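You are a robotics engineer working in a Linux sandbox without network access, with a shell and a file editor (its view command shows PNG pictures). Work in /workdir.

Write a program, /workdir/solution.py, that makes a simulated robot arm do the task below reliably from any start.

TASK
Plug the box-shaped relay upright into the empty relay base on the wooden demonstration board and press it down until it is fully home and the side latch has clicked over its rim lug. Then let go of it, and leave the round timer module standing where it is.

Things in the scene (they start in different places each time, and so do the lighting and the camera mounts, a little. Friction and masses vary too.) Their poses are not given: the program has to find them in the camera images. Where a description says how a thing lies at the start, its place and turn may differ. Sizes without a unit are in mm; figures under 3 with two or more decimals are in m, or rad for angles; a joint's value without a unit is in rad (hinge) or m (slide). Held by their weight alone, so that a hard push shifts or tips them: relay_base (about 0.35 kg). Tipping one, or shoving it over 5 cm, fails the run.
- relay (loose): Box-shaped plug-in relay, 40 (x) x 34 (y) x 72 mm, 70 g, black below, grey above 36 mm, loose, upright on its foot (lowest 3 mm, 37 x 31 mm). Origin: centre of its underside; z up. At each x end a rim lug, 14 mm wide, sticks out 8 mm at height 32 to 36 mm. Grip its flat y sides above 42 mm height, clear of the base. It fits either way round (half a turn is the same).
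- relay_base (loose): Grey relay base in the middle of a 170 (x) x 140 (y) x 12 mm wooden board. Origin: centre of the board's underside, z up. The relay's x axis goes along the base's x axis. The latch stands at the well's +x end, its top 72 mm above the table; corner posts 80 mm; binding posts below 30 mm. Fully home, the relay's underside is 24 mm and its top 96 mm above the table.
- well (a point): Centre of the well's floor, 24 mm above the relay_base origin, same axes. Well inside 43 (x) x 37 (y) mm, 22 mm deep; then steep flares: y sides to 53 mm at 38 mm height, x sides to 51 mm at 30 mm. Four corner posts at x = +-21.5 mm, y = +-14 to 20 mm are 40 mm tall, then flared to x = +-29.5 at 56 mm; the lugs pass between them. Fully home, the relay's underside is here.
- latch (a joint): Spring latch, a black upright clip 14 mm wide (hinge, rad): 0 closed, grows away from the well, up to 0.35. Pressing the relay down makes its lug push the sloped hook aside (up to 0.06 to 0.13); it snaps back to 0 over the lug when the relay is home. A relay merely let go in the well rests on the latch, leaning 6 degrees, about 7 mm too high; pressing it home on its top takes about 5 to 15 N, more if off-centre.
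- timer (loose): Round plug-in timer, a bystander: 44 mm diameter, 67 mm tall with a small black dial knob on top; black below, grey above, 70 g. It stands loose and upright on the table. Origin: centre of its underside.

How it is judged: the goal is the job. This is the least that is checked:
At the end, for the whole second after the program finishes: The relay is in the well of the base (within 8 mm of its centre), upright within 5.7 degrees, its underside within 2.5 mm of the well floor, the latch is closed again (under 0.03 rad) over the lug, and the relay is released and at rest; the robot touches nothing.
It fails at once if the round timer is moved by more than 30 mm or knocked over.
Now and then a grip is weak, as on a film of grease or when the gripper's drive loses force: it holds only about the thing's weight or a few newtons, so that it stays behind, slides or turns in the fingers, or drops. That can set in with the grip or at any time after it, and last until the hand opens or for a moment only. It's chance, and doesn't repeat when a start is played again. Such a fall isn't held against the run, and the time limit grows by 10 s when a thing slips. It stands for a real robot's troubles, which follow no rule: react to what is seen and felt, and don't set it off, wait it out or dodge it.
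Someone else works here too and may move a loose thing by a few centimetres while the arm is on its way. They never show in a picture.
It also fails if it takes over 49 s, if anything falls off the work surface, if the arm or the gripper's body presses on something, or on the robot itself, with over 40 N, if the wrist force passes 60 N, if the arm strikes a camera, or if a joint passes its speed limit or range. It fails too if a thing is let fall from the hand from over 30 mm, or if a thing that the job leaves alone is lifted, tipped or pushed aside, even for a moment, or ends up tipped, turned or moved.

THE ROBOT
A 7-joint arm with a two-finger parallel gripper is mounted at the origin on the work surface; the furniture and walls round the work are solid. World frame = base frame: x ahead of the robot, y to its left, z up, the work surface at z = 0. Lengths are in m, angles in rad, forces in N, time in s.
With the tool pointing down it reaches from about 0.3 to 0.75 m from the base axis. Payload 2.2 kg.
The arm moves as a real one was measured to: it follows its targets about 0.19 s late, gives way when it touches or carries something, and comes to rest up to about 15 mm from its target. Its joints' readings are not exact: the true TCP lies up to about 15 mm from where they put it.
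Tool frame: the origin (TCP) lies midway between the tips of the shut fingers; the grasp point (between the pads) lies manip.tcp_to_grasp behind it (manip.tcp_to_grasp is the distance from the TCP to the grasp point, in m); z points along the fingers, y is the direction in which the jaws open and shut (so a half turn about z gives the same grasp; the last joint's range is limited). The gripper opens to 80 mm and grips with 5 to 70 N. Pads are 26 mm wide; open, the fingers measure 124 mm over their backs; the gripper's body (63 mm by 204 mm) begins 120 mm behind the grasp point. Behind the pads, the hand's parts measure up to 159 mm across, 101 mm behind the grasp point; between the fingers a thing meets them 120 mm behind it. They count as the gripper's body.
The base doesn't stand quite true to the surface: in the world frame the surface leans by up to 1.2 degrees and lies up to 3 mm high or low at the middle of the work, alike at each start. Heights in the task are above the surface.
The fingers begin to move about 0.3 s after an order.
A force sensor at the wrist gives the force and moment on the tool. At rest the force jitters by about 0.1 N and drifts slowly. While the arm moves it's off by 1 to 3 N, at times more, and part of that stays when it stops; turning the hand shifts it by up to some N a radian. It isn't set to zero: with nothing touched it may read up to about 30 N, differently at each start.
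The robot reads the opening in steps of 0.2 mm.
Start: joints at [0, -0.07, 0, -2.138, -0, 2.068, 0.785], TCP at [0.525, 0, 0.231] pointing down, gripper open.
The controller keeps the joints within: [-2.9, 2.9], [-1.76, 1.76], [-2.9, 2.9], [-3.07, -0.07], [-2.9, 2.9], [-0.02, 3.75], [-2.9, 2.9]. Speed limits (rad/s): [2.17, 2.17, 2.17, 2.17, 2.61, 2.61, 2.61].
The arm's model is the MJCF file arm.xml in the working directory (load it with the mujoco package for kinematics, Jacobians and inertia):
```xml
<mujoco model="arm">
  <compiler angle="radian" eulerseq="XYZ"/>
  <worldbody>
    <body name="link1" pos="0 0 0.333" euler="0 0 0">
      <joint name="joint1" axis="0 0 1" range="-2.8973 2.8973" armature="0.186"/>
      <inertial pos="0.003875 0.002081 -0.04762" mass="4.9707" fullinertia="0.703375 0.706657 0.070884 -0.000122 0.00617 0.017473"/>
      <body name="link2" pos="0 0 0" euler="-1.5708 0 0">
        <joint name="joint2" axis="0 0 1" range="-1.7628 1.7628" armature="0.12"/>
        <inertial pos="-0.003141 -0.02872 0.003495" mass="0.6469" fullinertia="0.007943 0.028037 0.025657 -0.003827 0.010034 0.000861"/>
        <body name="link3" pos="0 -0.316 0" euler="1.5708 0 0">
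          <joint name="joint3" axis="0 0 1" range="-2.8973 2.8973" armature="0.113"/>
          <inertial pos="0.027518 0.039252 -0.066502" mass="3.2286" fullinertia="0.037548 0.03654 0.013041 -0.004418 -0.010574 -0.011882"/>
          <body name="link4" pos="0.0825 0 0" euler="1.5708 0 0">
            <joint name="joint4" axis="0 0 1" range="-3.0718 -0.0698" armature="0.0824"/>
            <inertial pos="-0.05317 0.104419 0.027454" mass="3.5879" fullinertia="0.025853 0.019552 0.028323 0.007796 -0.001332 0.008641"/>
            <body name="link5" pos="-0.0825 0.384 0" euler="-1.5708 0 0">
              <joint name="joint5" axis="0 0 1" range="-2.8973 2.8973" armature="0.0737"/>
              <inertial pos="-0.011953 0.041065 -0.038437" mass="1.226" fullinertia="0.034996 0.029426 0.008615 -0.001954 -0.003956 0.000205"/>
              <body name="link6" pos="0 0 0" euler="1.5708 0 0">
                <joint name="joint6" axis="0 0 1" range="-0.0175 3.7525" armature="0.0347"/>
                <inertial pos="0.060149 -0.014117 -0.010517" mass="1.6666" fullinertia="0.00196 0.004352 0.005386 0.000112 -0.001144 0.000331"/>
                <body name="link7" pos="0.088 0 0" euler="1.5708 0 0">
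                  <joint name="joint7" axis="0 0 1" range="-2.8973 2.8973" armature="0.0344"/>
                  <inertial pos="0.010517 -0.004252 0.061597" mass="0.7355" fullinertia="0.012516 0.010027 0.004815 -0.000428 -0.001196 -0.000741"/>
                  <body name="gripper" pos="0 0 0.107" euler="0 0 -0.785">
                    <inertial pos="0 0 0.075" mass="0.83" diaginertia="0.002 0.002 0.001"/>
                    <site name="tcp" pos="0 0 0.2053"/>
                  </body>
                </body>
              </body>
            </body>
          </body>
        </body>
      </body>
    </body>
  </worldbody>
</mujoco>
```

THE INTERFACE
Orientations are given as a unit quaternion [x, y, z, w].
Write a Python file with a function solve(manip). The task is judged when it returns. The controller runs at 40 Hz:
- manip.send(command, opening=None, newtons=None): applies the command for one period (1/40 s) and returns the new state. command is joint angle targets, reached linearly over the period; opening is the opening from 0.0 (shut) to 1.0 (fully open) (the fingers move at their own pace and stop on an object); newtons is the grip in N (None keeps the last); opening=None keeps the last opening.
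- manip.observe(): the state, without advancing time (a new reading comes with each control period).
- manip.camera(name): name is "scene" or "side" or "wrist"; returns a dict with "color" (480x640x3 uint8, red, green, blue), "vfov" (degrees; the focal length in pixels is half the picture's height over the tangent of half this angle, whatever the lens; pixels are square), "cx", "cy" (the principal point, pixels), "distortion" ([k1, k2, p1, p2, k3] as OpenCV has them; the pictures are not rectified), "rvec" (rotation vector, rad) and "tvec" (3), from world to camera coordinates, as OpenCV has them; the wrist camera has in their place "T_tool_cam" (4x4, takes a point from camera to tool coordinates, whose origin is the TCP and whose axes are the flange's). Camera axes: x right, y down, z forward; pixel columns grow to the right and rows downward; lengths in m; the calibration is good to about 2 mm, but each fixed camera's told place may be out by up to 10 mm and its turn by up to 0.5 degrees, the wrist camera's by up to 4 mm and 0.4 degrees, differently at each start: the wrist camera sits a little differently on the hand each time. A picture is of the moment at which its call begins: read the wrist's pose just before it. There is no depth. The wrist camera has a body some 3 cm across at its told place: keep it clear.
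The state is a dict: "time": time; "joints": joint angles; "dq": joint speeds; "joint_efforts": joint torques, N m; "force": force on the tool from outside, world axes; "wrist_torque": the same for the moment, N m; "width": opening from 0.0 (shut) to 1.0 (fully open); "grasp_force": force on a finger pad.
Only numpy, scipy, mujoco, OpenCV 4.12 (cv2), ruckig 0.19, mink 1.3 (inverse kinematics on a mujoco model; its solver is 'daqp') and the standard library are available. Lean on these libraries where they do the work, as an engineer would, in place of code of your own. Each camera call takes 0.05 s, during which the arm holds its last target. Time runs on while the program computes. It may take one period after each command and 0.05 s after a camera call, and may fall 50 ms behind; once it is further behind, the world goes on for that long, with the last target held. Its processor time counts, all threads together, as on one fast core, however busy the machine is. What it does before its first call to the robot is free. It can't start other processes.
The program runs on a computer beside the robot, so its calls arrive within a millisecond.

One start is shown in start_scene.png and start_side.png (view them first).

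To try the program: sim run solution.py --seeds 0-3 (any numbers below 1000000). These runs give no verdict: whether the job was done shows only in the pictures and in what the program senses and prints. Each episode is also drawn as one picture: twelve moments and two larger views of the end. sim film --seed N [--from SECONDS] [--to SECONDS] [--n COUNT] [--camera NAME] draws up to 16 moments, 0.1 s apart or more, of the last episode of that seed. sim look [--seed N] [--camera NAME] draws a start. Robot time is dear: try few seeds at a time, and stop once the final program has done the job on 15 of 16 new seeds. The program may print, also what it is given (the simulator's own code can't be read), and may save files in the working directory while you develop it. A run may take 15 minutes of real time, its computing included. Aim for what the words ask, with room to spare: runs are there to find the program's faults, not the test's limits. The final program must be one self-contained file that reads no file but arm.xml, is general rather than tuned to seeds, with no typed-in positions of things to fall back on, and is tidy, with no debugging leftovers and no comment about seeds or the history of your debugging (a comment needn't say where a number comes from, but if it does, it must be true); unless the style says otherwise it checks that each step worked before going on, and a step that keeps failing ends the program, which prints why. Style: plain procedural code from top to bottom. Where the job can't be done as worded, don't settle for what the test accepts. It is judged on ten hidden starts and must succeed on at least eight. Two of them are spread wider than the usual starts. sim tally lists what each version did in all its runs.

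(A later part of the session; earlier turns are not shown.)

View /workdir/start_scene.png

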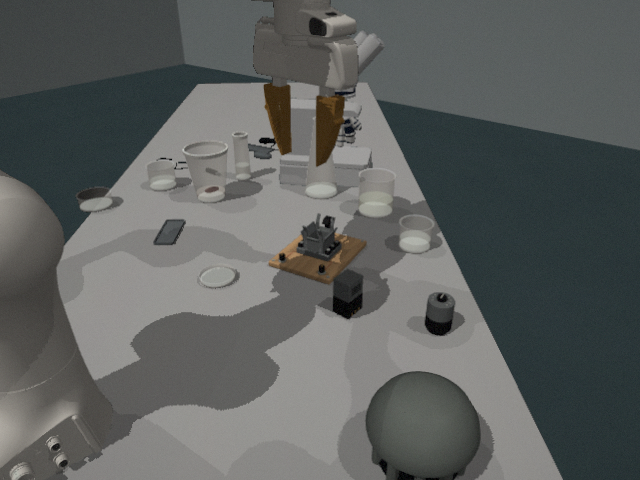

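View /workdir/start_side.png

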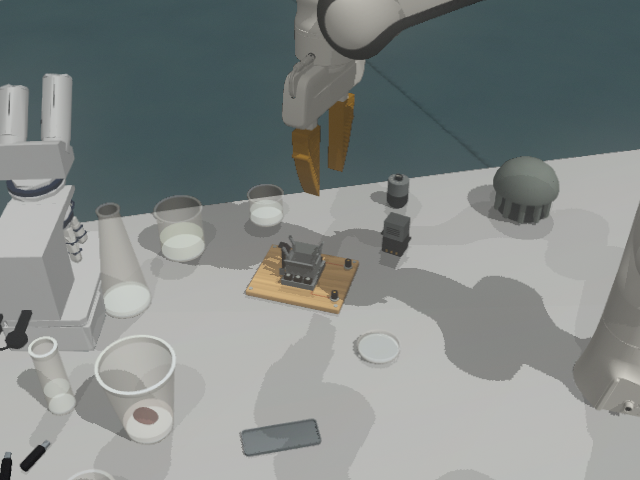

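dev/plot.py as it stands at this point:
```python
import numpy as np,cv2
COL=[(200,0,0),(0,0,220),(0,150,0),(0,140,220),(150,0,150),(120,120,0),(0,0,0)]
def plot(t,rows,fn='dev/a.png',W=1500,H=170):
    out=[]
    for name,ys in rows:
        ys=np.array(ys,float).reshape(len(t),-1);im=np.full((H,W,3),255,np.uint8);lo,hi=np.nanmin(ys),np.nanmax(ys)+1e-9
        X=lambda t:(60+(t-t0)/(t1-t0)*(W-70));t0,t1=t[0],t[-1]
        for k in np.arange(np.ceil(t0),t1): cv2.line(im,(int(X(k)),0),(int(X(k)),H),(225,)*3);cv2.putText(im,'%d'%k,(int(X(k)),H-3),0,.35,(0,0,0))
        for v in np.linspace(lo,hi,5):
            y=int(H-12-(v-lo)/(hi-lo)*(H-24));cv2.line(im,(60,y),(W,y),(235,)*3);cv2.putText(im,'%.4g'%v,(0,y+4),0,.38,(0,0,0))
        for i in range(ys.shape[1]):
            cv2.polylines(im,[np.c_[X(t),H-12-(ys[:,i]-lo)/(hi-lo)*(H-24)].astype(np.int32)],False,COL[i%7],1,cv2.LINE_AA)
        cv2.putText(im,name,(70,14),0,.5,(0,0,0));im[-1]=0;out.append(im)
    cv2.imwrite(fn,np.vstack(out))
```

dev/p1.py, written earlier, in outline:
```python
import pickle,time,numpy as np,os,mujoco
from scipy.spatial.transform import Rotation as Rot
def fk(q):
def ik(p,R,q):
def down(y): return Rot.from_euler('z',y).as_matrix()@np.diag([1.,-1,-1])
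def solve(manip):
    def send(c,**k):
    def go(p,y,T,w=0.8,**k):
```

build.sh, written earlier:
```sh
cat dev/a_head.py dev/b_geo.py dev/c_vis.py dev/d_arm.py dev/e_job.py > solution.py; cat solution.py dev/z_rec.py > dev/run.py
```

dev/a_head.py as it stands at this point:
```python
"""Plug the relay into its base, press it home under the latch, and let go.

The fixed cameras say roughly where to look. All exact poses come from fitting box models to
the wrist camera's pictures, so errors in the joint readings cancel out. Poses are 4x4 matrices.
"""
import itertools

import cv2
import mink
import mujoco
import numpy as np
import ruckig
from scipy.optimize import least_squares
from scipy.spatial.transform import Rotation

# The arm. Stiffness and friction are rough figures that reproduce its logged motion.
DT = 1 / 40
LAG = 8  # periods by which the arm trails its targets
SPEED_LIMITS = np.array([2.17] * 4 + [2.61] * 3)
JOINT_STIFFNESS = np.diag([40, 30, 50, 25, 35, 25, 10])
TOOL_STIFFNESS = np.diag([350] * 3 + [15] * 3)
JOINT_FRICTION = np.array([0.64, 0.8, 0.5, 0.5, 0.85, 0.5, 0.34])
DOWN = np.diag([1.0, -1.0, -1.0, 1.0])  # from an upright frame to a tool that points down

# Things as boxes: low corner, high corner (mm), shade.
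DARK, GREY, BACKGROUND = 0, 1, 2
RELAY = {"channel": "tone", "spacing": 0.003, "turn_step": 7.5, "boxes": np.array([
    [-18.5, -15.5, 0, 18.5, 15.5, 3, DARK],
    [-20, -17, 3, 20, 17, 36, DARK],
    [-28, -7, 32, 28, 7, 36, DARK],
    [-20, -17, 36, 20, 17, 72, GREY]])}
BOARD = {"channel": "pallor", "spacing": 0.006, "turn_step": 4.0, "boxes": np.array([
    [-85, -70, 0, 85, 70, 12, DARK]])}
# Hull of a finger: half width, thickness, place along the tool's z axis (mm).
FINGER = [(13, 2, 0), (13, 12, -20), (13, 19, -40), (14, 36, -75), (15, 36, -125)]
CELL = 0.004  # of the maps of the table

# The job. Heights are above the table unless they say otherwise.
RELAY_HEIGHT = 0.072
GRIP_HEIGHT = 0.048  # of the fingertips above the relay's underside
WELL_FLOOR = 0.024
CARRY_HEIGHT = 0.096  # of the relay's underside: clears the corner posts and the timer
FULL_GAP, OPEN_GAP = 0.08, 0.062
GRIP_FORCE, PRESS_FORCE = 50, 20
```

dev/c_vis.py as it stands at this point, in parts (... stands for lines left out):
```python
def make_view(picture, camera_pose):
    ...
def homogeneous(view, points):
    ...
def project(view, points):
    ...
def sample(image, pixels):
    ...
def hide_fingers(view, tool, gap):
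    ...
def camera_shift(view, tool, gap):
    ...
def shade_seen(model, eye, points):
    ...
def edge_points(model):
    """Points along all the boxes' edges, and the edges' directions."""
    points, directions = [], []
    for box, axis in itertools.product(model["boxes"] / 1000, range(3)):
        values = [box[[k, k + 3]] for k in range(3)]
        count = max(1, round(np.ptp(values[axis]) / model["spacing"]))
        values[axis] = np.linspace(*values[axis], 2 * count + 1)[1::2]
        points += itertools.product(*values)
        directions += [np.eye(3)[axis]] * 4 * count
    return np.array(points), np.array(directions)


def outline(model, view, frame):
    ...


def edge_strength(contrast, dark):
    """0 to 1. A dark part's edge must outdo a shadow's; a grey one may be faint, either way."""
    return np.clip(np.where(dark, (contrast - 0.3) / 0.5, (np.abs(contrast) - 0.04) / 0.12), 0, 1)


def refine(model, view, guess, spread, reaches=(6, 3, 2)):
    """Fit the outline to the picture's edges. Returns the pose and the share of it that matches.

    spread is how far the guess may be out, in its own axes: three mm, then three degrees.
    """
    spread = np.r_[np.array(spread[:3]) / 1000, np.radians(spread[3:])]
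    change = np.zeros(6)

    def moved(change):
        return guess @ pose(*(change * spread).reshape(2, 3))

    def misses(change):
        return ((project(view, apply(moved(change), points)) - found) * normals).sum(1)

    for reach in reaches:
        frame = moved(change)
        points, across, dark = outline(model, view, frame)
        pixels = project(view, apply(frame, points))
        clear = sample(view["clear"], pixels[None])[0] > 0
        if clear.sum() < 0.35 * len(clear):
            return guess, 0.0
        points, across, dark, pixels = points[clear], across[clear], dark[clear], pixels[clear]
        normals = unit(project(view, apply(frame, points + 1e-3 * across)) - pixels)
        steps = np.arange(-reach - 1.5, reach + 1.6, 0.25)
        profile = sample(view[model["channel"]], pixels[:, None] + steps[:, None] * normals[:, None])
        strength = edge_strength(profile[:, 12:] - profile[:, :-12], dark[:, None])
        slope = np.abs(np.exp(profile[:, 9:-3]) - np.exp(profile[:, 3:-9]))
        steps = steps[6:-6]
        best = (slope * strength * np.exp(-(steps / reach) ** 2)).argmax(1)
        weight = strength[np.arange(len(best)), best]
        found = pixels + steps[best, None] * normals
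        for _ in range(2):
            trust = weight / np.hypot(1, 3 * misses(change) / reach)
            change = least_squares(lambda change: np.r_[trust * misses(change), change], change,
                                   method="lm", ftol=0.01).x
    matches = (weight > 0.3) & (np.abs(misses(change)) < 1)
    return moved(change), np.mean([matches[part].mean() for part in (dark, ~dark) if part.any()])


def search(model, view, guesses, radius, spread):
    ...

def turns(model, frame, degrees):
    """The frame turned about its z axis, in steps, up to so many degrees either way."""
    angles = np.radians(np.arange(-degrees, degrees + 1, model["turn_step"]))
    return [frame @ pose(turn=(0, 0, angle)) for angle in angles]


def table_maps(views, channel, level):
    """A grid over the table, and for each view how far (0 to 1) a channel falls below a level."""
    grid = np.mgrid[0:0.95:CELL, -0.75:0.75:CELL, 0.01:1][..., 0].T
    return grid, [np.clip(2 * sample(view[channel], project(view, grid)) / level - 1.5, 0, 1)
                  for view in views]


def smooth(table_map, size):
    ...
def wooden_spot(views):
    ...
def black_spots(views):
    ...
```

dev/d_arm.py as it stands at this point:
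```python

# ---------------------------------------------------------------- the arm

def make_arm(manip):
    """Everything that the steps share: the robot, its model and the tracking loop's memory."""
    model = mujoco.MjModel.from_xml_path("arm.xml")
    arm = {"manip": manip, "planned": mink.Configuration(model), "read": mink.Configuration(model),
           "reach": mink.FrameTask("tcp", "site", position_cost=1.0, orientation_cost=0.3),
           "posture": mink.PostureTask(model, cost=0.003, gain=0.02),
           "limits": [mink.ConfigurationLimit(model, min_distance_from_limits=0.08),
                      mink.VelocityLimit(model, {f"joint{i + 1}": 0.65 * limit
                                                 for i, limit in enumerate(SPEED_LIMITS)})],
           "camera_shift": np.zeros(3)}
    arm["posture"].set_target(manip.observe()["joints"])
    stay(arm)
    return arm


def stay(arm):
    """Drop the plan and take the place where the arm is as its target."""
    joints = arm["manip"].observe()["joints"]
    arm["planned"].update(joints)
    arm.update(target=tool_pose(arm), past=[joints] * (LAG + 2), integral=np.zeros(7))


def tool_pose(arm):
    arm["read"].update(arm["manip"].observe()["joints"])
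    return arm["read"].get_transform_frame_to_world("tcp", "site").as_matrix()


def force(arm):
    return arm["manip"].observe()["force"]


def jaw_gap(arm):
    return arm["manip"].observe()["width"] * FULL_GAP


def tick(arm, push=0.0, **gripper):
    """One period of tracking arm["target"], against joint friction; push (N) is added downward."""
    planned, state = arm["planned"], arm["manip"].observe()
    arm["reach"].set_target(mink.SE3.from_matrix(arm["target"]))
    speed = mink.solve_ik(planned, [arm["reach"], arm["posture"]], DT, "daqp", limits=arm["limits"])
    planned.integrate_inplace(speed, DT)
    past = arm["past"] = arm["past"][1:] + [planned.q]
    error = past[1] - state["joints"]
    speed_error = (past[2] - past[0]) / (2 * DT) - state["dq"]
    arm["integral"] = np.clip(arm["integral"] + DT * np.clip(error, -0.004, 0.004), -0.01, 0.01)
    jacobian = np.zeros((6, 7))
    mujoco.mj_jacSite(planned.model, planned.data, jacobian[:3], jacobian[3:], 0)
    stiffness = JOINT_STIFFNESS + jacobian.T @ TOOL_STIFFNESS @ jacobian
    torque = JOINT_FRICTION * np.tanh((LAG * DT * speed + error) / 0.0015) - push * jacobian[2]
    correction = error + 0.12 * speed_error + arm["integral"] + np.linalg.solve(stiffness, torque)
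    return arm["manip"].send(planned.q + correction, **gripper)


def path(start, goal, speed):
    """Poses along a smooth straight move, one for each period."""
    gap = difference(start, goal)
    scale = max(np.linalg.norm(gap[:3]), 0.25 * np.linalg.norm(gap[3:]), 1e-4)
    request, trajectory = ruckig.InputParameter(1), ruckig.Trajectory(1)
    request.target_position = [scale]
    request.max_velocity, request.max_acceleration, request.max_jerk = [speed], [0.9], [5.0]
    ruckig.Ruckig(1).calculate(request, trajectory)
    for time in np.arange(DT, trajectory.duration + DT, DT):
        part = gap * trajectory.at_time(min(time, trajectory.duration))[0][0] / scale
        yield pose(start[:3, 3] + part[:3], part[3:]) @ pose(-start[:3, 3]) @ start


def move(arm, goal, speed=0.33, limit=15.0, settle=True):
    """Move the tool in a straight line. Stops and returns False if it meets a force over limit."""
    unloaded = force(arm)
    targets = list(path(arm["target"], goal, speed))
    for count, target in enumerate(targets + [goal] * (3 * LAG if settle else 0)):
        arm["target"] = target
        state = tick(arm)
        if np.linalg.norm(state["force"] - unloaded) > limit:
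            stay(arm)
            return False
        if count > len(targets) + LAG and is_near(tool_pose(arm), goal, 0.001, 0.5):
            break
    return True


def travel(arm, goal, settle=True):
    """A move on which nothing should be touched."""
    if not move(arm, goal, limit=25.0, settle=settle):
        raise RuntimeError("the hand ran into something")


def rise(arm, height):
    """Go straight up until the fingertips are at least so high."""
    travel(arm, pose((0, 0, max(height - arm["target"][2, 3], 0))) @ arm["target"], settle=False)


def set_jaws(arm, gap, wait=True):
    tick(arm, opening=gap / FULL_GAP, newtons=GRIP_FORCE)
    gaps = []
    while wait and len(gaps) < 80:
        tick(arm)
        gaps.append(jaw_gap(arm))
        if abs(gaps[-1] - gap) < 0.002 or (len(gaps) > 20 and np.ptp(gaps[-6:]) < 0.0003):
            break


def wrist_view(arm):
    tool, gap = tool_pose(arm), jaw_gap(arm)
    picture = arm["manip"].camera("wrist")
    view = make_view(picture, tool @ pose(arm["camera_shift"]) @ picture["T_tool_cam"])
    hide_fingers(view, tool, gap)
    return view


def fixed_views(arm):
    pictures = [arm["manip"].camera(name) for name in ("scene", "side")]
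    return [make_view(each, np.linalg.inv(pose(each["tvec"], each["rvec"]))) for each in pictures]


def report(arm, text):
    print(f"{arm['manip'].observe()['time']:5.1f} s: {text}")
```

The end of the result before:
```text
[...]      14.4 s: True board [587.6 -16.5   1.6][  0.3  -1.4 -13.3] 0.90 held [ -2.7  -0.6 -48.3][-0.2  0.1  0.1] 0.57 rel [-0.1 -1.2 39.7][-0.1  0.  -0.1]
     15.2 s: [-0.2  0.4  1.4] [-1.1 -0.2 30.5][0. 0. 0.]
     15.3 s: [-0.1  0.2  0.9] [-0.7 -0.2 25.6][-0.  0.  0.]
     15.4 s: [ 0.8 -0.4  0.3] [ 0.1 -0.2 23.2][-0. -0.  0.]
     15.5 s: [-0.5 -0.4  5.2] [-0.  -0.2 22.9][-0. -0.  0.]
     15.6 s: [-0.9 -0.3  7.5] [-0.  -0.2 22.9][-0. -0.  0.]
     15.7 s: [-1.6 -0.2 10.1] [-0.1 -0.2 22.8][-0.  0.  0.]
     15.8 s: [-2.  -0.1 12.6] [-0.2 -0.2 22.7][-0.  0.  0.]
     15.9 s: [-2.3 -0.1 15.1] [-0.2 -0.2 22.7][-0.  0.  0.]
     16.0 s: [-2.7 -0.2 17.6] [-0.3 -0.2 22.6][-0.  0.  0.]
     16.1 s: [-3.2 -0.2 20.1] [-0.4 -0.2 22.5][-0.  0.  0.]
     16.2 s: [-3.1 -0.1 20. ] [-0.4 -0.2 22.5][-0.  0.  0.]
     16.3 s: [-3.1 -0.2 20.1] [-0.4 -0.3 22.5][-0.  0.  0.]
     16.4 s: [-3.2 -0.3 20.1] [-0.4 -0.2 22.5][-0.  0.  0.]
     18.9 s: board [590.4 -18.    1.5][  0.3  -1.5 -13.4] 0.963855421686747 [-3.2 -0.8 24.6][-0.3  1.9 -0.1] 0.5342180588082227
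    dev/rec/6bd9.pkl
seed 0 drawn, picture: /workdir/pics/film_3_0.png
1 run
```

```bash
cd /workdir; cat > dev/show.py <<'E'
import sys,pickle,numpy as np,cv2;sys.path.insert(0,'dev')
from plot import plot
from p1 import fk
log,pics=pickle.load(open(f'dev/rec/{sys.argv[1]}.pkl','rb'))
t0=float(sys.argv[2]) if len(sys.argv)>2 else 0;t1=float(sys.argv[3]) if len(sys.argv)>3 else 99
ims=[]
for n,s,p in pics:
    if n=='wrist' and t0<=s['time']<=t1:
        im=(255*(p['color'][20:420,120:520,::-1]/255.)**.6).astype(np.uint8).copy();cv2.putText(im,'%.1f'%s['time'],(5,20),0,.6,(0,0,255));ims.append(im)
ims=ims[-16:]
while len(ims)%4:ims.append(ims[0]*0)
cv2.imwrite('dev/a.png',np.vstack([np.hstack(ims[i:i+4]) for i in range(0,len(ims),4)]))
log=[l for l in log if t0<=l[1]['time']<=t1]
g=lambda k:np.array([l[1][k] for l in log]);P=np.array([fk(q)[0] for q in g('joints')])*1e3
plot(g('time'),[('z',P[:,2]),('F',g('force')-g('force')[0]),('M',g('wrist_torque')-g('wrist_torque')[0]),('w,grasp',np.c_[g('width')*80,g('grasp_force')]),('dq',g('dq').clip(-.1,.1))],'dev/b.png')
E
python dev/show.py 6bd9
```

View /workdir/dev/a.png

View /workdir/dev/b.png

View /workdir/pics/film_3_0.png

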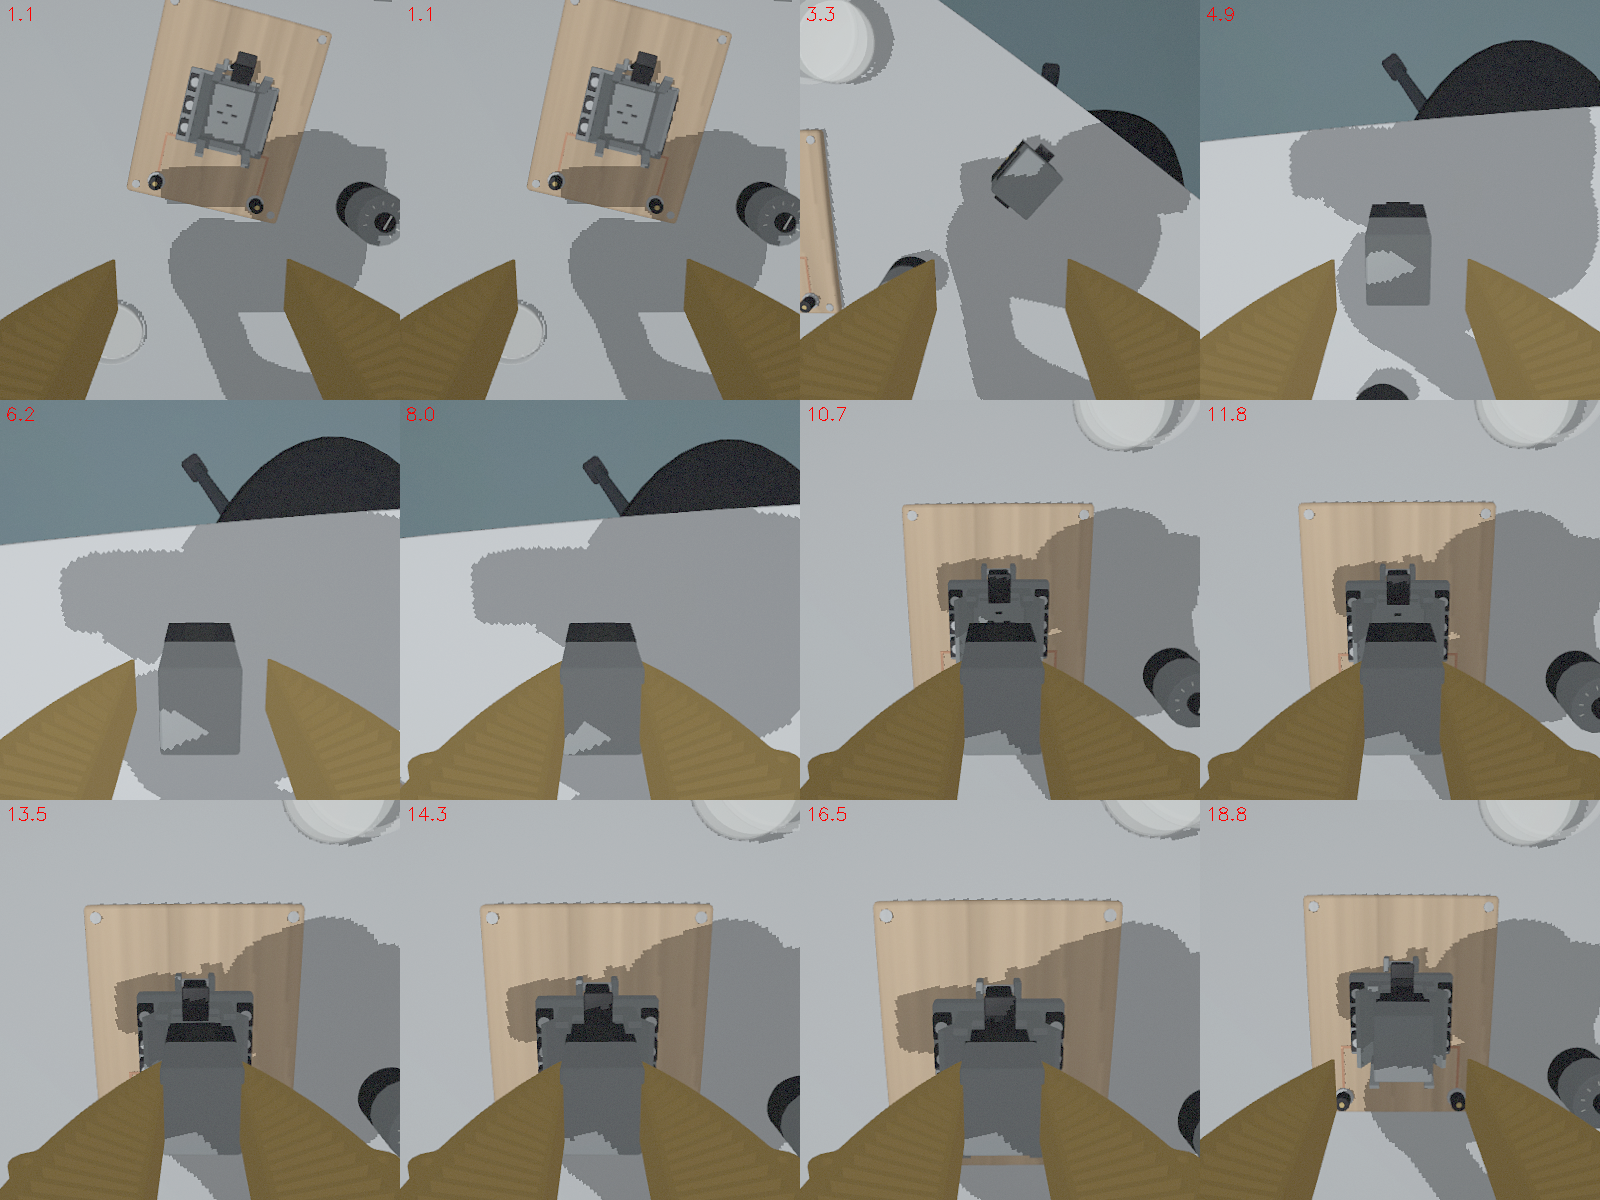

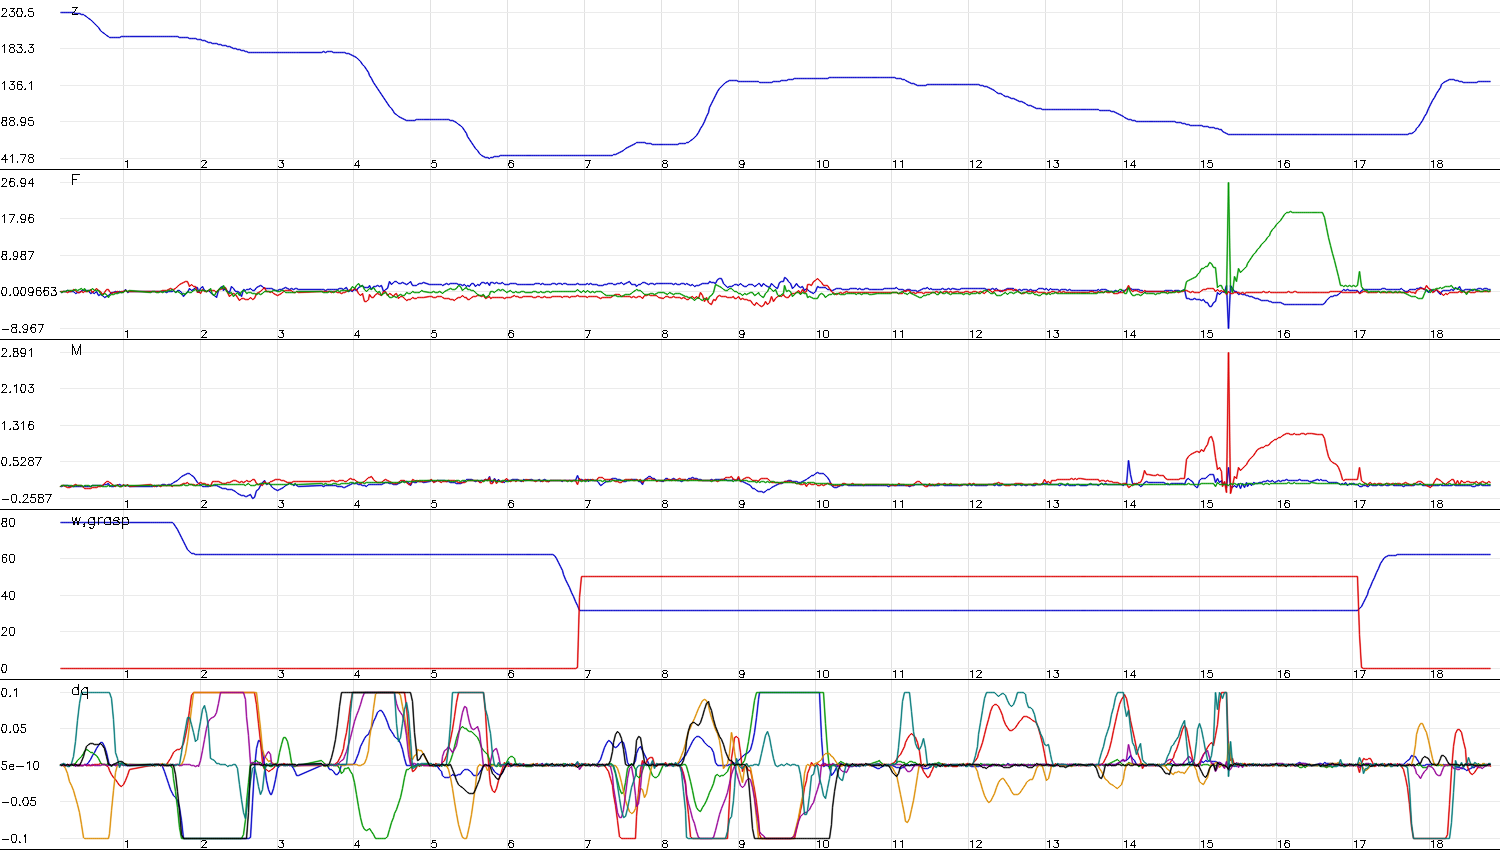

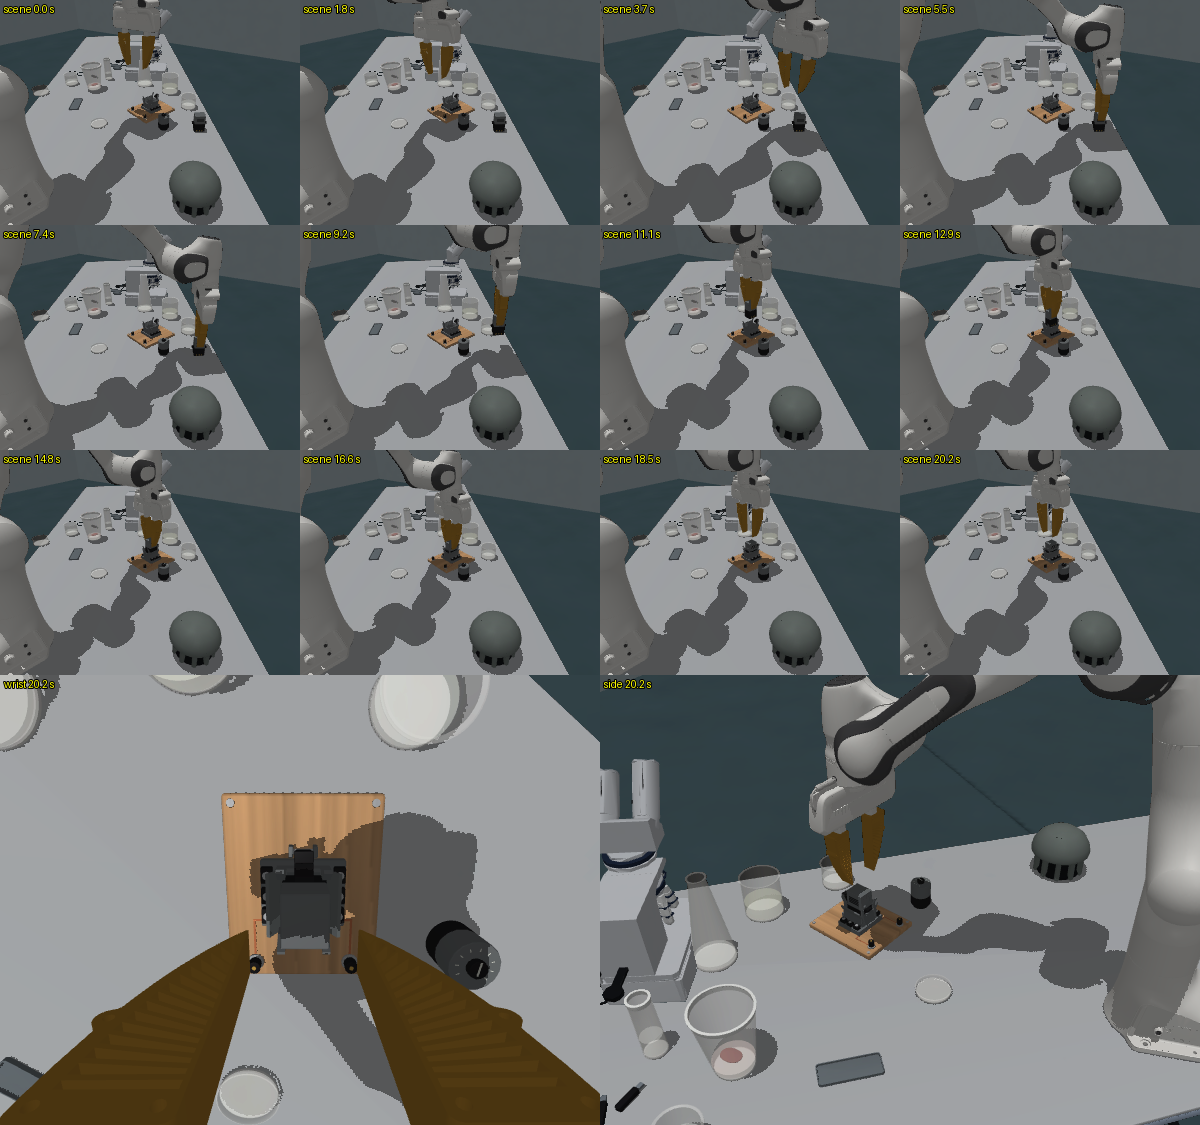

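```bash
cd /workdir; cat > dev/off.py <<'E'
import sys,pickle,time,glob;sys.path.insert(0,'dev')
exec(open('solution.py').read())
from p1 import fk
np.set_printoptions(precision=1,suppress=True,linewidth=200);cv2.setNumThreads(1)
for m in(RELAY,BOARD):m['edges']=edge_points(m)
def fmt(F): return str((F[:3,3]*1e3).round(1))+str(Rotation.from_matrix(F[:3,:3]).as_euler('XYZ',True).round(1))
def load(n):
    log,pics=pickle.load(open(f'dev/rec/{n}.pkl','rb'));V=[];sh=None
    for n,s,w in pics:
        if n!='wrist':continue
        p,R,_=fk(s['joints']);T=np.eye(4);T[:3,:3]=R;T[:3,3]=p
        v=make_view(w,T@w['T_tool_cam'])
        if sh is None: sh=camera_shift(v,T,s['width']*.08)
        v['pose']=T@pose(sh)@w['T_tool_cam'];hide_fingers(v,T,s['width']*.08);v['t']=s['time'];v['tool']=T;V.append(v)
    return V
E
cat > dev/t4.py <<'E'
exec(open('dev/off.py').read())
V=load('6bd9');b=pose((.588,-.017,0),(0,0,-.23));out=[]
for v in V[:1]+V[6:]:
    b,q=search(BOARD,v,turns(BOARD,b,8),.02,(20,20,15,2,2,10))
    g=np.mgrid[-.06:.06:.00025,-.04:.04:.00025,.072:1][...,0].T
    im=np.clip(np.exp(sample(v['tone'],project(v,apply(b,g)))*.6)*260,0,255).astype(np.uint8)
    im[:8,::40]=255;out.append(im)
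    g=np.mgrid[.034:.052:.001,-.004:.0041:.002,.072:1][...,0].T
    print(round(v['t'],1),relative(b,v['pose'])[:3,3]*1e3,sample(v['tone'],project(v,apply(b,g))).mean(0))
out+=[im*0]*2
cv2.imwrite('dev/a.png',np.vstack([np.hstack(out[i:i+3]) for i in(0,3,6)]))
E
python dev/t4.py
```

View /workdir/dev/a.png

```text
1.1 [  5.2  29.5 379.1] [-1.8 -1.9 -1.6 -1.3 -1.3 -1.3 -1.4 -1.4 -1.4 -1.4 -0.8 -0.1 -0.  -0.  -0.  -0.  -0.  -0. ]
10.7 [ 87.2   2.4 325.2] [-2.1 -2.1 -2.1 -2.1 -2.  -2.  -2.  -1.8 -1.4 -1.5 -2.1 -2.2 -1.5 -0.6 -0.6 -0.6 -0.6 -0.6]
11.8 [ 86.7   2.1 316.3] [-2.1 -2.1 -2.1 -2.1 -2.  -1.8 -1.4 -1.3 -1.3 -1.4 -1.9 -2.1 -1.8 -0.7 -0.6 -0.6 -0.6 -0.4]
13.5 [ 86.3   0.5 283.8] [-2.2 -2.1 -2.  -1.8 -1.4 -1.3 -1.3 -1.3 -1.3 -1.5 -2.1 -2.2 -2.2 -1.8 -0.7 -0.6 -0.5 -0.3]
14.3 [ 85.8   1.5 269. ] [-2.1 -2.1 -1.6 -1.4 -1.4 -1.3 -1.3 -1.3 -1.3 -1.6 -2.1 -2.1 -2.1 -2.2 -0.9 -0.6 -0.5 -0.2]
16.5 [ 83.1   1.  252. ] [-1.9 -1.6 -1.5 -1.4 -1.4 -1.4 -1.3 -1.3 -1.3 -1.6 -2.1 -2.1 -2.1 -2.1 -1.2 -0.6 -0.4 -0.1]
18.8 [ 78.    4.  320.5] [-1.8 -1.8 -1.4 -1.4 -1.3 -1.3 -1.3 -1.3 -1.3 -1.3 -1.8 -1.1 -0.5 -0.3 -0.1 -0.1 -0.1 -0.1]
```

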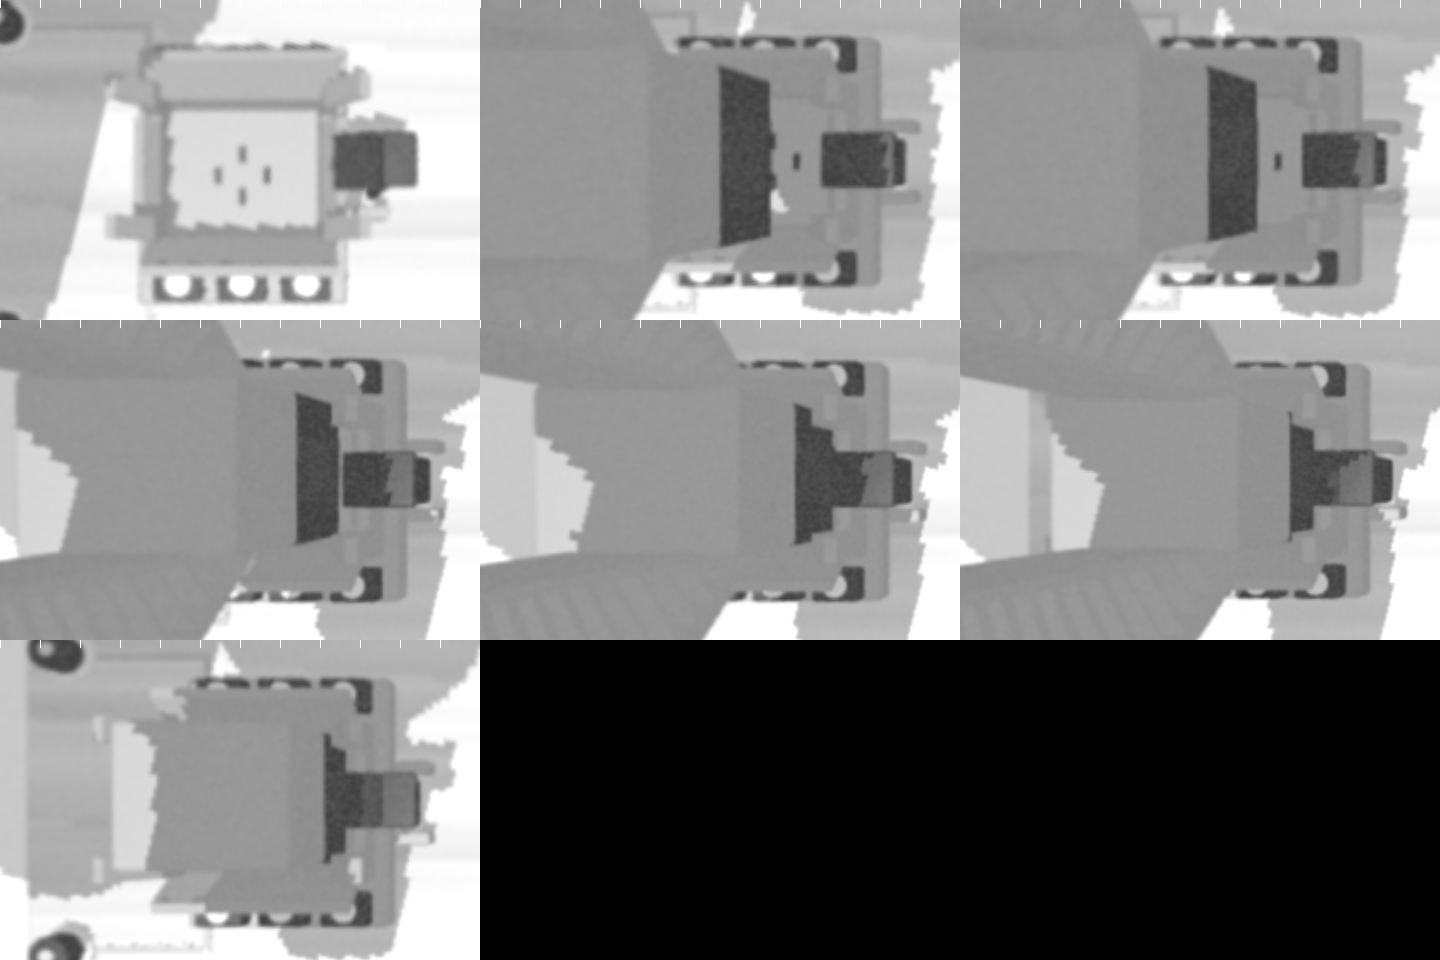

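```bash
cd /workdir; python - <<'E'
s=open('dev/a_head.py').read()
s=s[:s.index('# Things as boxes')]+'''# Things as boxes: low corner, high corner (mm), shade. Edges below "lowest" are not sought.
DARK, GREY, BACKGROUND = 0, 1, 2
RELAY = {"channel": "tone", "spacing": 0.003, "turn_step": 7.5, "lowest": 0, "boxes": np.array([
    [-18.5, -15.5, 0, 18.5, 15.5, 3, DARK],
    [-20, -17, 3, 20, 17, 36, DARK],
    [-28, -7, 32, 28, 7, 36, DARK],
    [-20, -17, 36, 20, 17, 72, GREY]])}
PLUGGED_RELAY = {**RELAY, "lowest": 0.035}
BOARD = {"channel": "pallor", "spacing": 0.006, "turn_step": 4, "lowest": 0, "boxes": np.array([
    [-85, -70, 0, 85, 70, 12, DARK]])}
# Hull of a finger: half width, thickness, place along the tool's z axis (mm).
FINGER = [(13, 2, 0), (13, 12, -20), (13, 19, -40), (14, 36, -75), (15, 36, -125)]
# A fallen relay lies on a flat side, or on a lug and either end: place and turn of its origin
# from the middle of its black part on the table.
FALLEN = [((0, 0.018, 0.017), (1.571, 0, 0)),
          ((-0.018, 0, 0.035), (0, 1.789, 0)),
          ((-0.018, 0, 0.0185), (0, 1.302, 0))]
# How far a guessed pose may be out, in its own axes: three mm, then three degrees.
BOARD_SPREAD = (20, 20, 15, 1.5, 1.5, 10)
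STANDING_SPREAD = (10, 10, 6, 0.5, 0.5, 10)
FALLEN_SPREAD = (8, 8, 8, 6, 6, 6)
HELD_SPREAD = (3, 3, 3, 0.7, 2, 1)
GOOD_MATCH, FAIR_MATCH = 0.85, 0.65
CELL = 0.004  # of the maps of the table

# The job. Heights are above the table unless they say otherwise.
RELAY_HEIGHT = 0.072
GRIP_HEIGHT = 0.048  # of the fingertips above the relay's underside
WELL_FLOOR = 0.024
LATCH_TOP, LATCH_EDGE = 0.072, 0.044  # height and x of the closed latch's outer top edge
CARRY_HEIGHT = 0.1  # of the relay's underside: clears the corner posts and the timer
LOOK_HEIGHT = 0.18  # of the fingertips
FULL_GAP, OPEN_GAP = 0.08, 0.062
GRIP_FORCE, PRESS_FORCE = 50, 20

'''
open('dev/a_head.py','w').write(s)
s=open('dev/c_vis.py').read()
s=s.replace('''    return np.array(points), np.array(directions)
''','''    keep = np.array(points)[:, 2] >= model["lowest"]
    return np.array(points)[keep], np.array(directions)[keep]
''')
s=s.replace('''Returns the pose and the share of it that matches.

    spread is how far the guess may be out, in its own axes: three mm, then three degrees.
    """''','''Returns the pose and the share that matches."""''')
s=s.replace("guess, spread, reaches=(6, 3, 2)):","guess, spread):").replace("for reach in reaches:","for reach in (6, 3, 2):  # pixels")
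s=s.replace('''def table_maps''','''def latch_tones(view, board, places):
    """Tone along the latch's top, at given x on the board."""
    strip = [[(x, y, LATCH_TOP) for x in places] for y in np.linspace(-0.004, 0.004, 9)]
    return sample(view["tone"], project(view, apply(board, strip))).mean(0)


def latch_opening(view, board):
    """How far the latch's top stands out from its closed place."""
    places = LATCH_EDGE + np.arange(-0.004, 0.012, 0.00025)
    tones = np.minimum(latch_tones(view, board, places), -0.7)  # leaves out shadows on the wood
    return places[4:-4][np.argmax(tones[8:] - np.maximum(tones[:-8], -1.5))] - LATCH_EDGE


def table_maps''')
open('dev/c_vis.py','w').write(s)
s=open('dev/b_geo.py').read()
s+='''
def above(frame, height, ahead=0.0):
    """Tool pose pointing down at an upright frame, the camera on the side away from the robot."""
    return facing(frame, frame[:3, 3]) @ pose((ahead, 0, height)) @ DOWN


def on_surface(board, point):
    """Frame on the table or the board, under a point, with the board's axes."""
    x, y, _ = apply(np.linalg.inv(board), point)
    return board @ pose((x, y, 0.012 if abs(x) < 0.085 and abs(y) < 0.07 else 0))

'''
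open('dev/b_geo.py','w').write(s)
s=open('dev/d_arm.py').read()
s=s.replace('''def move(arm''','''def can_reach(arm, goals):
    """Whether the arm's model can follow straight moves through the goals."""
    trial, start = mink.Configuration(arm["planned"].model, arm["planned"].q), arm["target"]
    for goal in goals:
        for target in list(path(start, goal, 0.25)) + [goal] * LAG:
            step_toward(arm, trial, target)
        start = trial.get_transform_frame_to_world("tcp", "site").as_matrix()
        if not is_near(start, goal, 0.001, 1):
            return False
    return True


def move(arm''')
s=s.replace('''def tick(arm''','''def step_toward(arm, configuration, target):
    """Advance the model by one period toward a tool pose. Returns the joint speeds."""
    arm["reach"].set_target(mink.SE3.from_matrix(target))
    tasks = [arm["reach"], arm["posture"]]
    speed = mink.solve_ik(configuration, tasks, DT, "daqp", damping=1e-5, limits=arm["limits"])
    configuration.integrate_inplace(speed, DT)
    return speed


def tick(arm''')
s=s.replace('''    arm["reach"].set_target(mink.SE3.from_matrix(arm["target"]))
    speed = mink.solve_ik(planned, [arm["reach"], arm["posture"]], DT, "daqp", limits=arm["limits"])
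    planned.integrate_inplace(speed, DT)
''','''    speed = step_toward(arm, planned, arm["target"])
''')
s=s.replace("[speed], [0.9], [5.0]","[speed], [0.8], [12 * speed]")
s=s.replace('''def set_jaws''','''def press(arm, goal):
    """Creep to the goal and lean on what is there. Returns the tool's pose and whether it held."""
    unloaded, loads, push, firm = force(arm), [0] * 5, 0.0, False
    targets = list(path(arm["target"], goal, 0.016)) + [goal] * LAG
    while push < 1.5 * PRESS_FORCE and not firm and tool_pose(arm)[2, 3] > goal[2, 3] - 0.004:
        if targets:
            arm["target"] = targets.pop(0)
        else:
            push += 0.7
        loads.append(np.linalg.norm(tick(arm, push)["force"] - unloaded))
        firm = np.median(loads[-5:]) > PRESS_FORCE
    reached = tool_pose(arm)
    stay(arm)
    return reached, firm


def set_jaws''')
s=s.replace('''def step_toward''','''def is_holding(arm):
    return jaw_gap(arm) > 0.025


def step_toward''')
open('dev/d_arm.py','w').write(s)
E
cat > dev/e_job.py <<'E'

# ---------------------------------------------------------------- the steps

def find_board(arm, spot):
    """Look down at the board, and calibrate the wrist camera there. Its x points to the latch."""
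    for _ in range(3):
        travel(arm, above(pose(spot), 0.2, ahead=-0.05))
        arm["camera_shift"] += camera_shift(wrist_view(arm), tool_pose(arm), jaw_gap(arm))
        view = wrist_view(arm)
        board, match = search(BOARD, view, turns(BOARD, pose(spot), 90), 0.08, BOARD_SPREAD)
        if match > GOOD_MATCH and np.linalg.norm(arm["camera_shift"]) < 0.009:
            report(arm, f"board at {board[:3, 3].round(3)}, match {match:.2f}")
            return min((board, board @ pose(turn=(0, 0, np.pi))),
                       key=lambda frame: latch_tones(view, frame, (0.03, 0.035, 0.04)).mean())
        spot = board[:3, 3] - (0.02, 0, 0)
    raise RuntimeError("the wrist camera cannot make out the board and the fingertips")


def track_board(view, board):
    """The board's pose in a new view; it may have been moved."""
    found, match = refine(BOARD, view, board, BOARD_SPREAD)
    if match < GOOD_MATCH:
        found, match = search(BOARD, view, turns(BOARD, board, 40), 0.08, BOARD_SPREAD)
    if match < FAIR_MATCH:
        raise RuntimeError("lost sight of the board")
    return found


def find_relay(arm, board, spots, may_have_fallen):
    """Look at the spots in turn until one shows the relay. Returns its pose, or None."""
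    fits = [(None, FAIR_MATCH)]
    for spot in [spot for spot in spots if np.linalg.norm(spot[:2] - board[:2, 3]) > 0.04][:4]:
        ground = on_surface(board, spot)
        travel(arm, above(ground, LOOK_HEIGHT))
        view = wrist_view(arm)
        fits.append(search(RELAY, view, turns(RELAY, ground, 90), 0.075, STANDING_SPREAD))
        if may_have_fallen and fits[-1][1] < GOOD_MATCH:
            for rest in FALLEN:
                guesses = [frame @ pose(*rest) for frame in turns(RELAY, ground, 180)]
                fits.append(search(RELAY, view, guesses, 0.05, FALLEN_SPREAD))
        if max(match for _, match in fits) > GOOD_MATCH:
            break
    relay, match = max(fits, key=lambda fit: fit[1])
    if relay is not None:
        report(arm, f"relay at {relay[:3, 3].round(3)}, match {match:.2f}")
    return relay


def track_relay(view, relay):
    """The standing relay's pose in a new view, or None; it may have been moved."""
    found, match = refine(RELAY, view, relay, STANDING_SPREAD)
    if match < GOOD_MATCH:
        found, match = search(RELAY, view, turns(RELAY, relay, 90), 0.075, STANDING_SPREAD)
    return found if match > FAIR_MATCH else None


def relay_in_hand(arm, view, held):
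    """The relay's pose in the tool frame: the one given, unless the view shows it has slid."""
    tool = tool_pose(arm)
    fits = [refine(RELAY, view, tool @ held @ pose((0, 0, -slide)), HELD_SPREAD)
            for slide in (0, 0.006, 0.012, 0.018)]
    best = max(match for _, match in fits)
    found = relative(tool, next(frame for frame, match in fits if match > best - 0.05))
    return found if best > FAIR_MATCH and not is_near(found, held, 0.003, 3) else held


def straddle(arm, relay):
    """Bring the open fingers down round the standing relay. Returns its pose, or None."""
    set_jaws(arm, OPEN_GAP, wait=False)
    relay = facing(relay, relay[:3, 3])
    for _ in range(4):
        for height in (RELAY_HEIGHT + 0.028, GRIP_HEIGHT):
            goal = relay @ pose((0, 0, height)) @ DOWN
            arrived = move(arm, goal, 0.1, 8) if height == GRIP_HEIGHT else move(arm, goal)
            aimed_at, relay = relay, track_relay(wrist_view(arm), relay)
            if relay is None or not arrived or not is_near(relay, aimed_at, 0.006, 6):
                break
        else:
            return relay
        rise(arm, aimed_at[2, 3] + RELAY_HEIGHT + 0.028)
        report(arm, "the relay is not where the hand was heading")
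        if relay is None:
            break
    return None


def pick(arm, relay):
    """Grip the standing relay and lift it. Returns its pose in the tool frame, or None."""
    relay = straddle(arm, relay)
    if relay is None:
        return None
    grasp, held = arm["target"], relative(tool_pose(arm), relay)
    held[1, 3] = 0  # the jaws centre it
    set_jaws(arm, 0)
    if is_holding(arm) and jaw_gap(arm) < 0.036:
        travel(arm, pose((0, 0, 0.015)) @ grasp)
        if (is_holding(arm) and arm["manip"].observe()["grasp_force"] > GRIP_FORCE / 2
                and is_near(relay_in_hand(arm, wrist_view(arm), held), held, 0.005, 5)):
            rise(arm, grasp[2, 3] + CARRY_HEIGHT)
            return held
        move(arm, grasp, 0.05, 8)
    report(arm, "the grip did not hold")
    set_jaws(arm, OPEN_GAP)
    return None


def stand_up(arm, relay, place):
    """Grip a fallen relay's grey end with the hand leaning, and stand it on a free place."""
    axes = [relay @ pose(turn=(0, 0, quarter * np.pi / 2)) for quarter in range(4)]
    lying = max(axes, key=lambda frame: frame[2, 0])  # its x points up, the jaws close along y
    heading = np.arctan2(place[1, 3], place[0, 3]) - np.arctan2(place[1, 0], place[0, 0])
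    slope, clear = np.arcsin(lying[2, 2]), pose((0, 0, 0.11))
    for lean, swing, flip in itertools.product(np.radians((40, 28, 16)), (2, 1, -1, 0), (0, np.pi)):
        grip = (pose((0, 0, 0.058), (0, np.pi / 2 - slope - lean, 0)) @ DOWN
                @ pose((0, 0, 0.004), (0, 0, flip)))
        take, put = lying @ grip, place @ pose(turn=(0, 0, heading + swing * np.pi / 2)) @ grip
        if (take[:2, 0] @ take[:2, 3] >= 0 and take[:2, 0] @ put[:2, 0] >= 0
                and can_reach(arm, [take, clear @ take, clear @ put, put])):
            break
    else:
        raise RuntimeError("the fallen relay lies where the hand cannot stand it up")
    report(arm, "standing the fallen relay up")
    set_jaws(arm, OPEN_GAP, wait=False)
    travel(arm, clear @ take)
    found, match = refine(RELAY, wrist_view(arm), relay, FALLEN_SPREAD)
    take = found @ relative(relay, take)
    if match < FAIR_MATCH or not move(arm, take, 0.1, 8):
        return
    set_jaws(arm, 0)
    if is_holding(arm):
        travel(arm, clear @ take, settle=False)
        travel(arm, clear @ put)
        move(arm, pose((0, 0, 0.012)) @ put, 0.15, 8)
        move(arm, pose((0, 0, -0.008)) @ put, 0.025, 4)
    set_jaws(arm, OPEN_GAP)


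def lower_into_well(arm, board, held):
    """Carry the relay over and into the well's mouth. Returns the new board and held poses."""
    def over_well(height):
        return facing(board, board[:3, 3]) @ pose((0, 0, height)) @ np.linalg.inv(held)

    for _ in range(5):
        travel(arm, over_well(CARRY_HEIGHT))
        view = wrist_view(arm)
        board = track_board(view, board)
        if not is_holding(arm):
            return board, held
        held = relay_in_hand(arm, view, held)
        if is_near(arm["target"], over_well(CARRY_HEIGHT), 0.004, 3):
            move(arm, over_well(WELL_FLOOR + 0.016), 0.05, 8)
            if relative(board, tool_pose(arm) @ held)[2, 3] < WELL_FLOOR + 0.03:
                return board, held
            report(arm, "the relay caught on the base")
    raise RuntimeError("the relay does not go into the well")


def press_home(arm, board, held):
    """Press the relay, which has this pose in the tool frame. True if it stops on the floor."""
    floor = facing(board, board[:3, 3]) @ pose((0, 0, WELL_FLOOR))
    tool, firm = press(arm, floor @ pose((0, 0, -0.001)) @ np.linalg.inv(held))
    height = relative(floor, tool @ held)[2, 3]
    report(arm, f"pressed to {1000 * height:.1f} mm above the floor, {'firm' if firm else 'no'} stop")
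    return firm and abs(height) < 0.003


def press_on_top(arm, board):
    """Press a relay that stands in the well with the shut fingers. True if it is then home."""
    top = WELL_FLOOR + RELAY_HEIGHT
    set_jaws(arm, 0, wait=False)
    travel(arm, above(board, top + 0.045))
    move(arm, above(board, top + 0.013), 0.05, 8)
    return press_home(arm, board, DOWN @ pose((0, 0, -RELAY_HEIGHT)))


def inspect_well(arm, board):
    """Let go and look. Returns the board, if the relay is in the well, if the latch is closed."""
    if is_holding(arm):
        set_jaws(arm, OPEN_GAP)
    rise(arm, board[2, 3] + 0.135)
    set_jaws(arm, FULL_GAP, wait=False)
    travel(arm, above(board @ pose((0.065, 0, 0)), 0.15, ahead=-0.08))
    view = wrist_view(arm)
    board = track_board(view, board)
    guesses = [board @ pose((0, 0, WELL_FLOOR + lift), (0, lean, 0))
               for lift, lean in ((0, 0), (0.007, -0.1))]
    _, match = search(PLUGGED_RELAY, view, guesses, 0.006, HELD_SPREAD)
    opening = latch_opening(view, board)
    report(arm, f"relay in the well: match {match:.2f}; latch stands out {1000 * opening:.1f} mm")
    return board, match > 0.45, opening < 0.002


def plug_in(arm):
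    views = fixed_views(arm)
    spots = black_spots(views)
    board = find_board(arm, wooden_spot(views))
    off_board = [spot for spot in spots if np.linalg.norm(spot[:2] - board[:2, 3]) > 0.08]
    relay = free_place = find_relay(arm, board, off_board, may_have_fallen=False)
    if relay is None:
        raise RuntimeError("cannot find the relay")
    others = sorted(spots, key=lambda spot: np.linalg.norm(spot - relay[:3, 3]))[1:]

    for _ in range(5):
        if relay[2, 2] < 0.8:
            stand_up(arm, relay, free_place)
        elif (held := pick(arm, relay)) is not None:
            board, held = lower_into_well(arm, board, held)
            home = is_holding(arm) and press_home(arm, board, held)
            delivered = is_holding(arm)
            for presses_left in (2, 1, 0):
                board, seen, latched = inspect_well(arm, board)
                if not (seen or delivered):
                    break
                if home and latched:
                    return
                if not presses_left:
                    raise RuntimeError("the relay is in the well but does not go home and latch")
                home = press_on_top(arm, board)
            report(arm, "the relay fell from the hand")

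        under_hand = [arm["target"][:3, 3]]
        rise(arm, board[2, 3] + LOOK_HEIGHT)
        new = [spot for spot in black_spots(fixed_views(arm))
               if all(np.linalg.norm(spot - other) > 0.02 for other in others)]
        relay = find_relay(arm, board, under_hand + new, may_have_fallen=True)
        if relay is None:
            raise RuntimeError("cannot find the relay again")
    raise RuntimeError("picking the relay up and carrying it keeps failing")


def solve(manip):
    cv2.setNumThreads(1)
    for model in (RELAY, PLUGGED_RELAY, BOARD):
        model["edges"] = edge_points(model)
    arm = make_arm(manip)
    try:
        plug_in(arm)
        report(arm, "done: the relay is home, latched and released")
    except RuntimeError as reason:
        report(arm, f"giving up: {reason}")
E
sh dev/build.sh; sim run dev/run.py --seeds 1-4
```

```text
seed 1: ran (32.29 s, 1.84 s of it while the program computed)
  peaks (forces smoothed over 0.04 s; joint_speed as a share of its limit): {'wrist_N': 22.62, 'joint_speed': 0.34}
  printed:
      2.3 s: board at [0.546 0.221 0.007], match 1.00
     13.8 s: relay at [ 0.396 -0.344 -0.009], match 0.69
     28.3 s: pressed to 0.2 mm above the floor, firm stop
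     31.0 s: relay in the well: match 0.80; latch stands out -1.0 mm
     31.0 s: done: the relay is home, latched and released
    dev/rec/bf77.pkl
seed 2: ran (6.12 s, 0.45 s of it while the program computed)
  peaks (forces smoothed over 0.04 s; joint_speed as a share of its limit): {'wrist_N': 1.55, 'joint_speed': 0.17}
  printed:
      4.8 s: giving up: the wrist camera cannot make out the board and the fingertips
    dev/rec/93b0.pkl
seed 3: ran (20.65 s, 0.85 s of it while the program computed)
  peaks (forces smoothed over 0.04 s; joint_speed as a share of its limit): {'wrist_N': 22.83, 'joint_speed': 0.84}; upsets: ['relay was moved 25 mm at 2.5 s']
  printed:
      1.9 s: board at [ 0.524 -0.027  0.001], match 1.00
      4.4 s: relay at [ 0.432 -0.259 -0.005], match 0.96
     16.6 s: pressed to -0.6 mm above the floor, firm stop
     19.4 s: relay in the well: match 0.75; latch stands out 0.3 mm
     19.4 s: done: the relay is home, latched and released
    dev/rec/50ce.pkl
seed 4: ran (28.52 s, 2.69 s of it while the program computed)
  peaks (forces smoothed over 0.04 s; joint_speed as a share of its limit): {'wrist_N': 26.46, 'joint_speed': 0.68}
  printed:
      2.0 s: board at [0.626 0.118 0.004], match 1.00
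     10.6 s: relay at [ 0.62  -0.193 -0.001], match 0.75
     24.9 s: pressed to -0.0 mm above the floor, firm stop
     27.2 s: relay in the well: match 0.86; latch stands out 0.0 mm
     27.2 s: done: the relay is home, latched and released
    dev/rec/35d0.pkl
seed 1 drawn, picture: /workdir/pics/film_7_1.png
seed 2 drawn, picture: /workdir/pics/film_7_2.png
seed 3 drawn, picture: /workdir/pics/film_7_3.png
seed 4 drawn, picture: /workdir/pics/film_7_4.png
4 run
```

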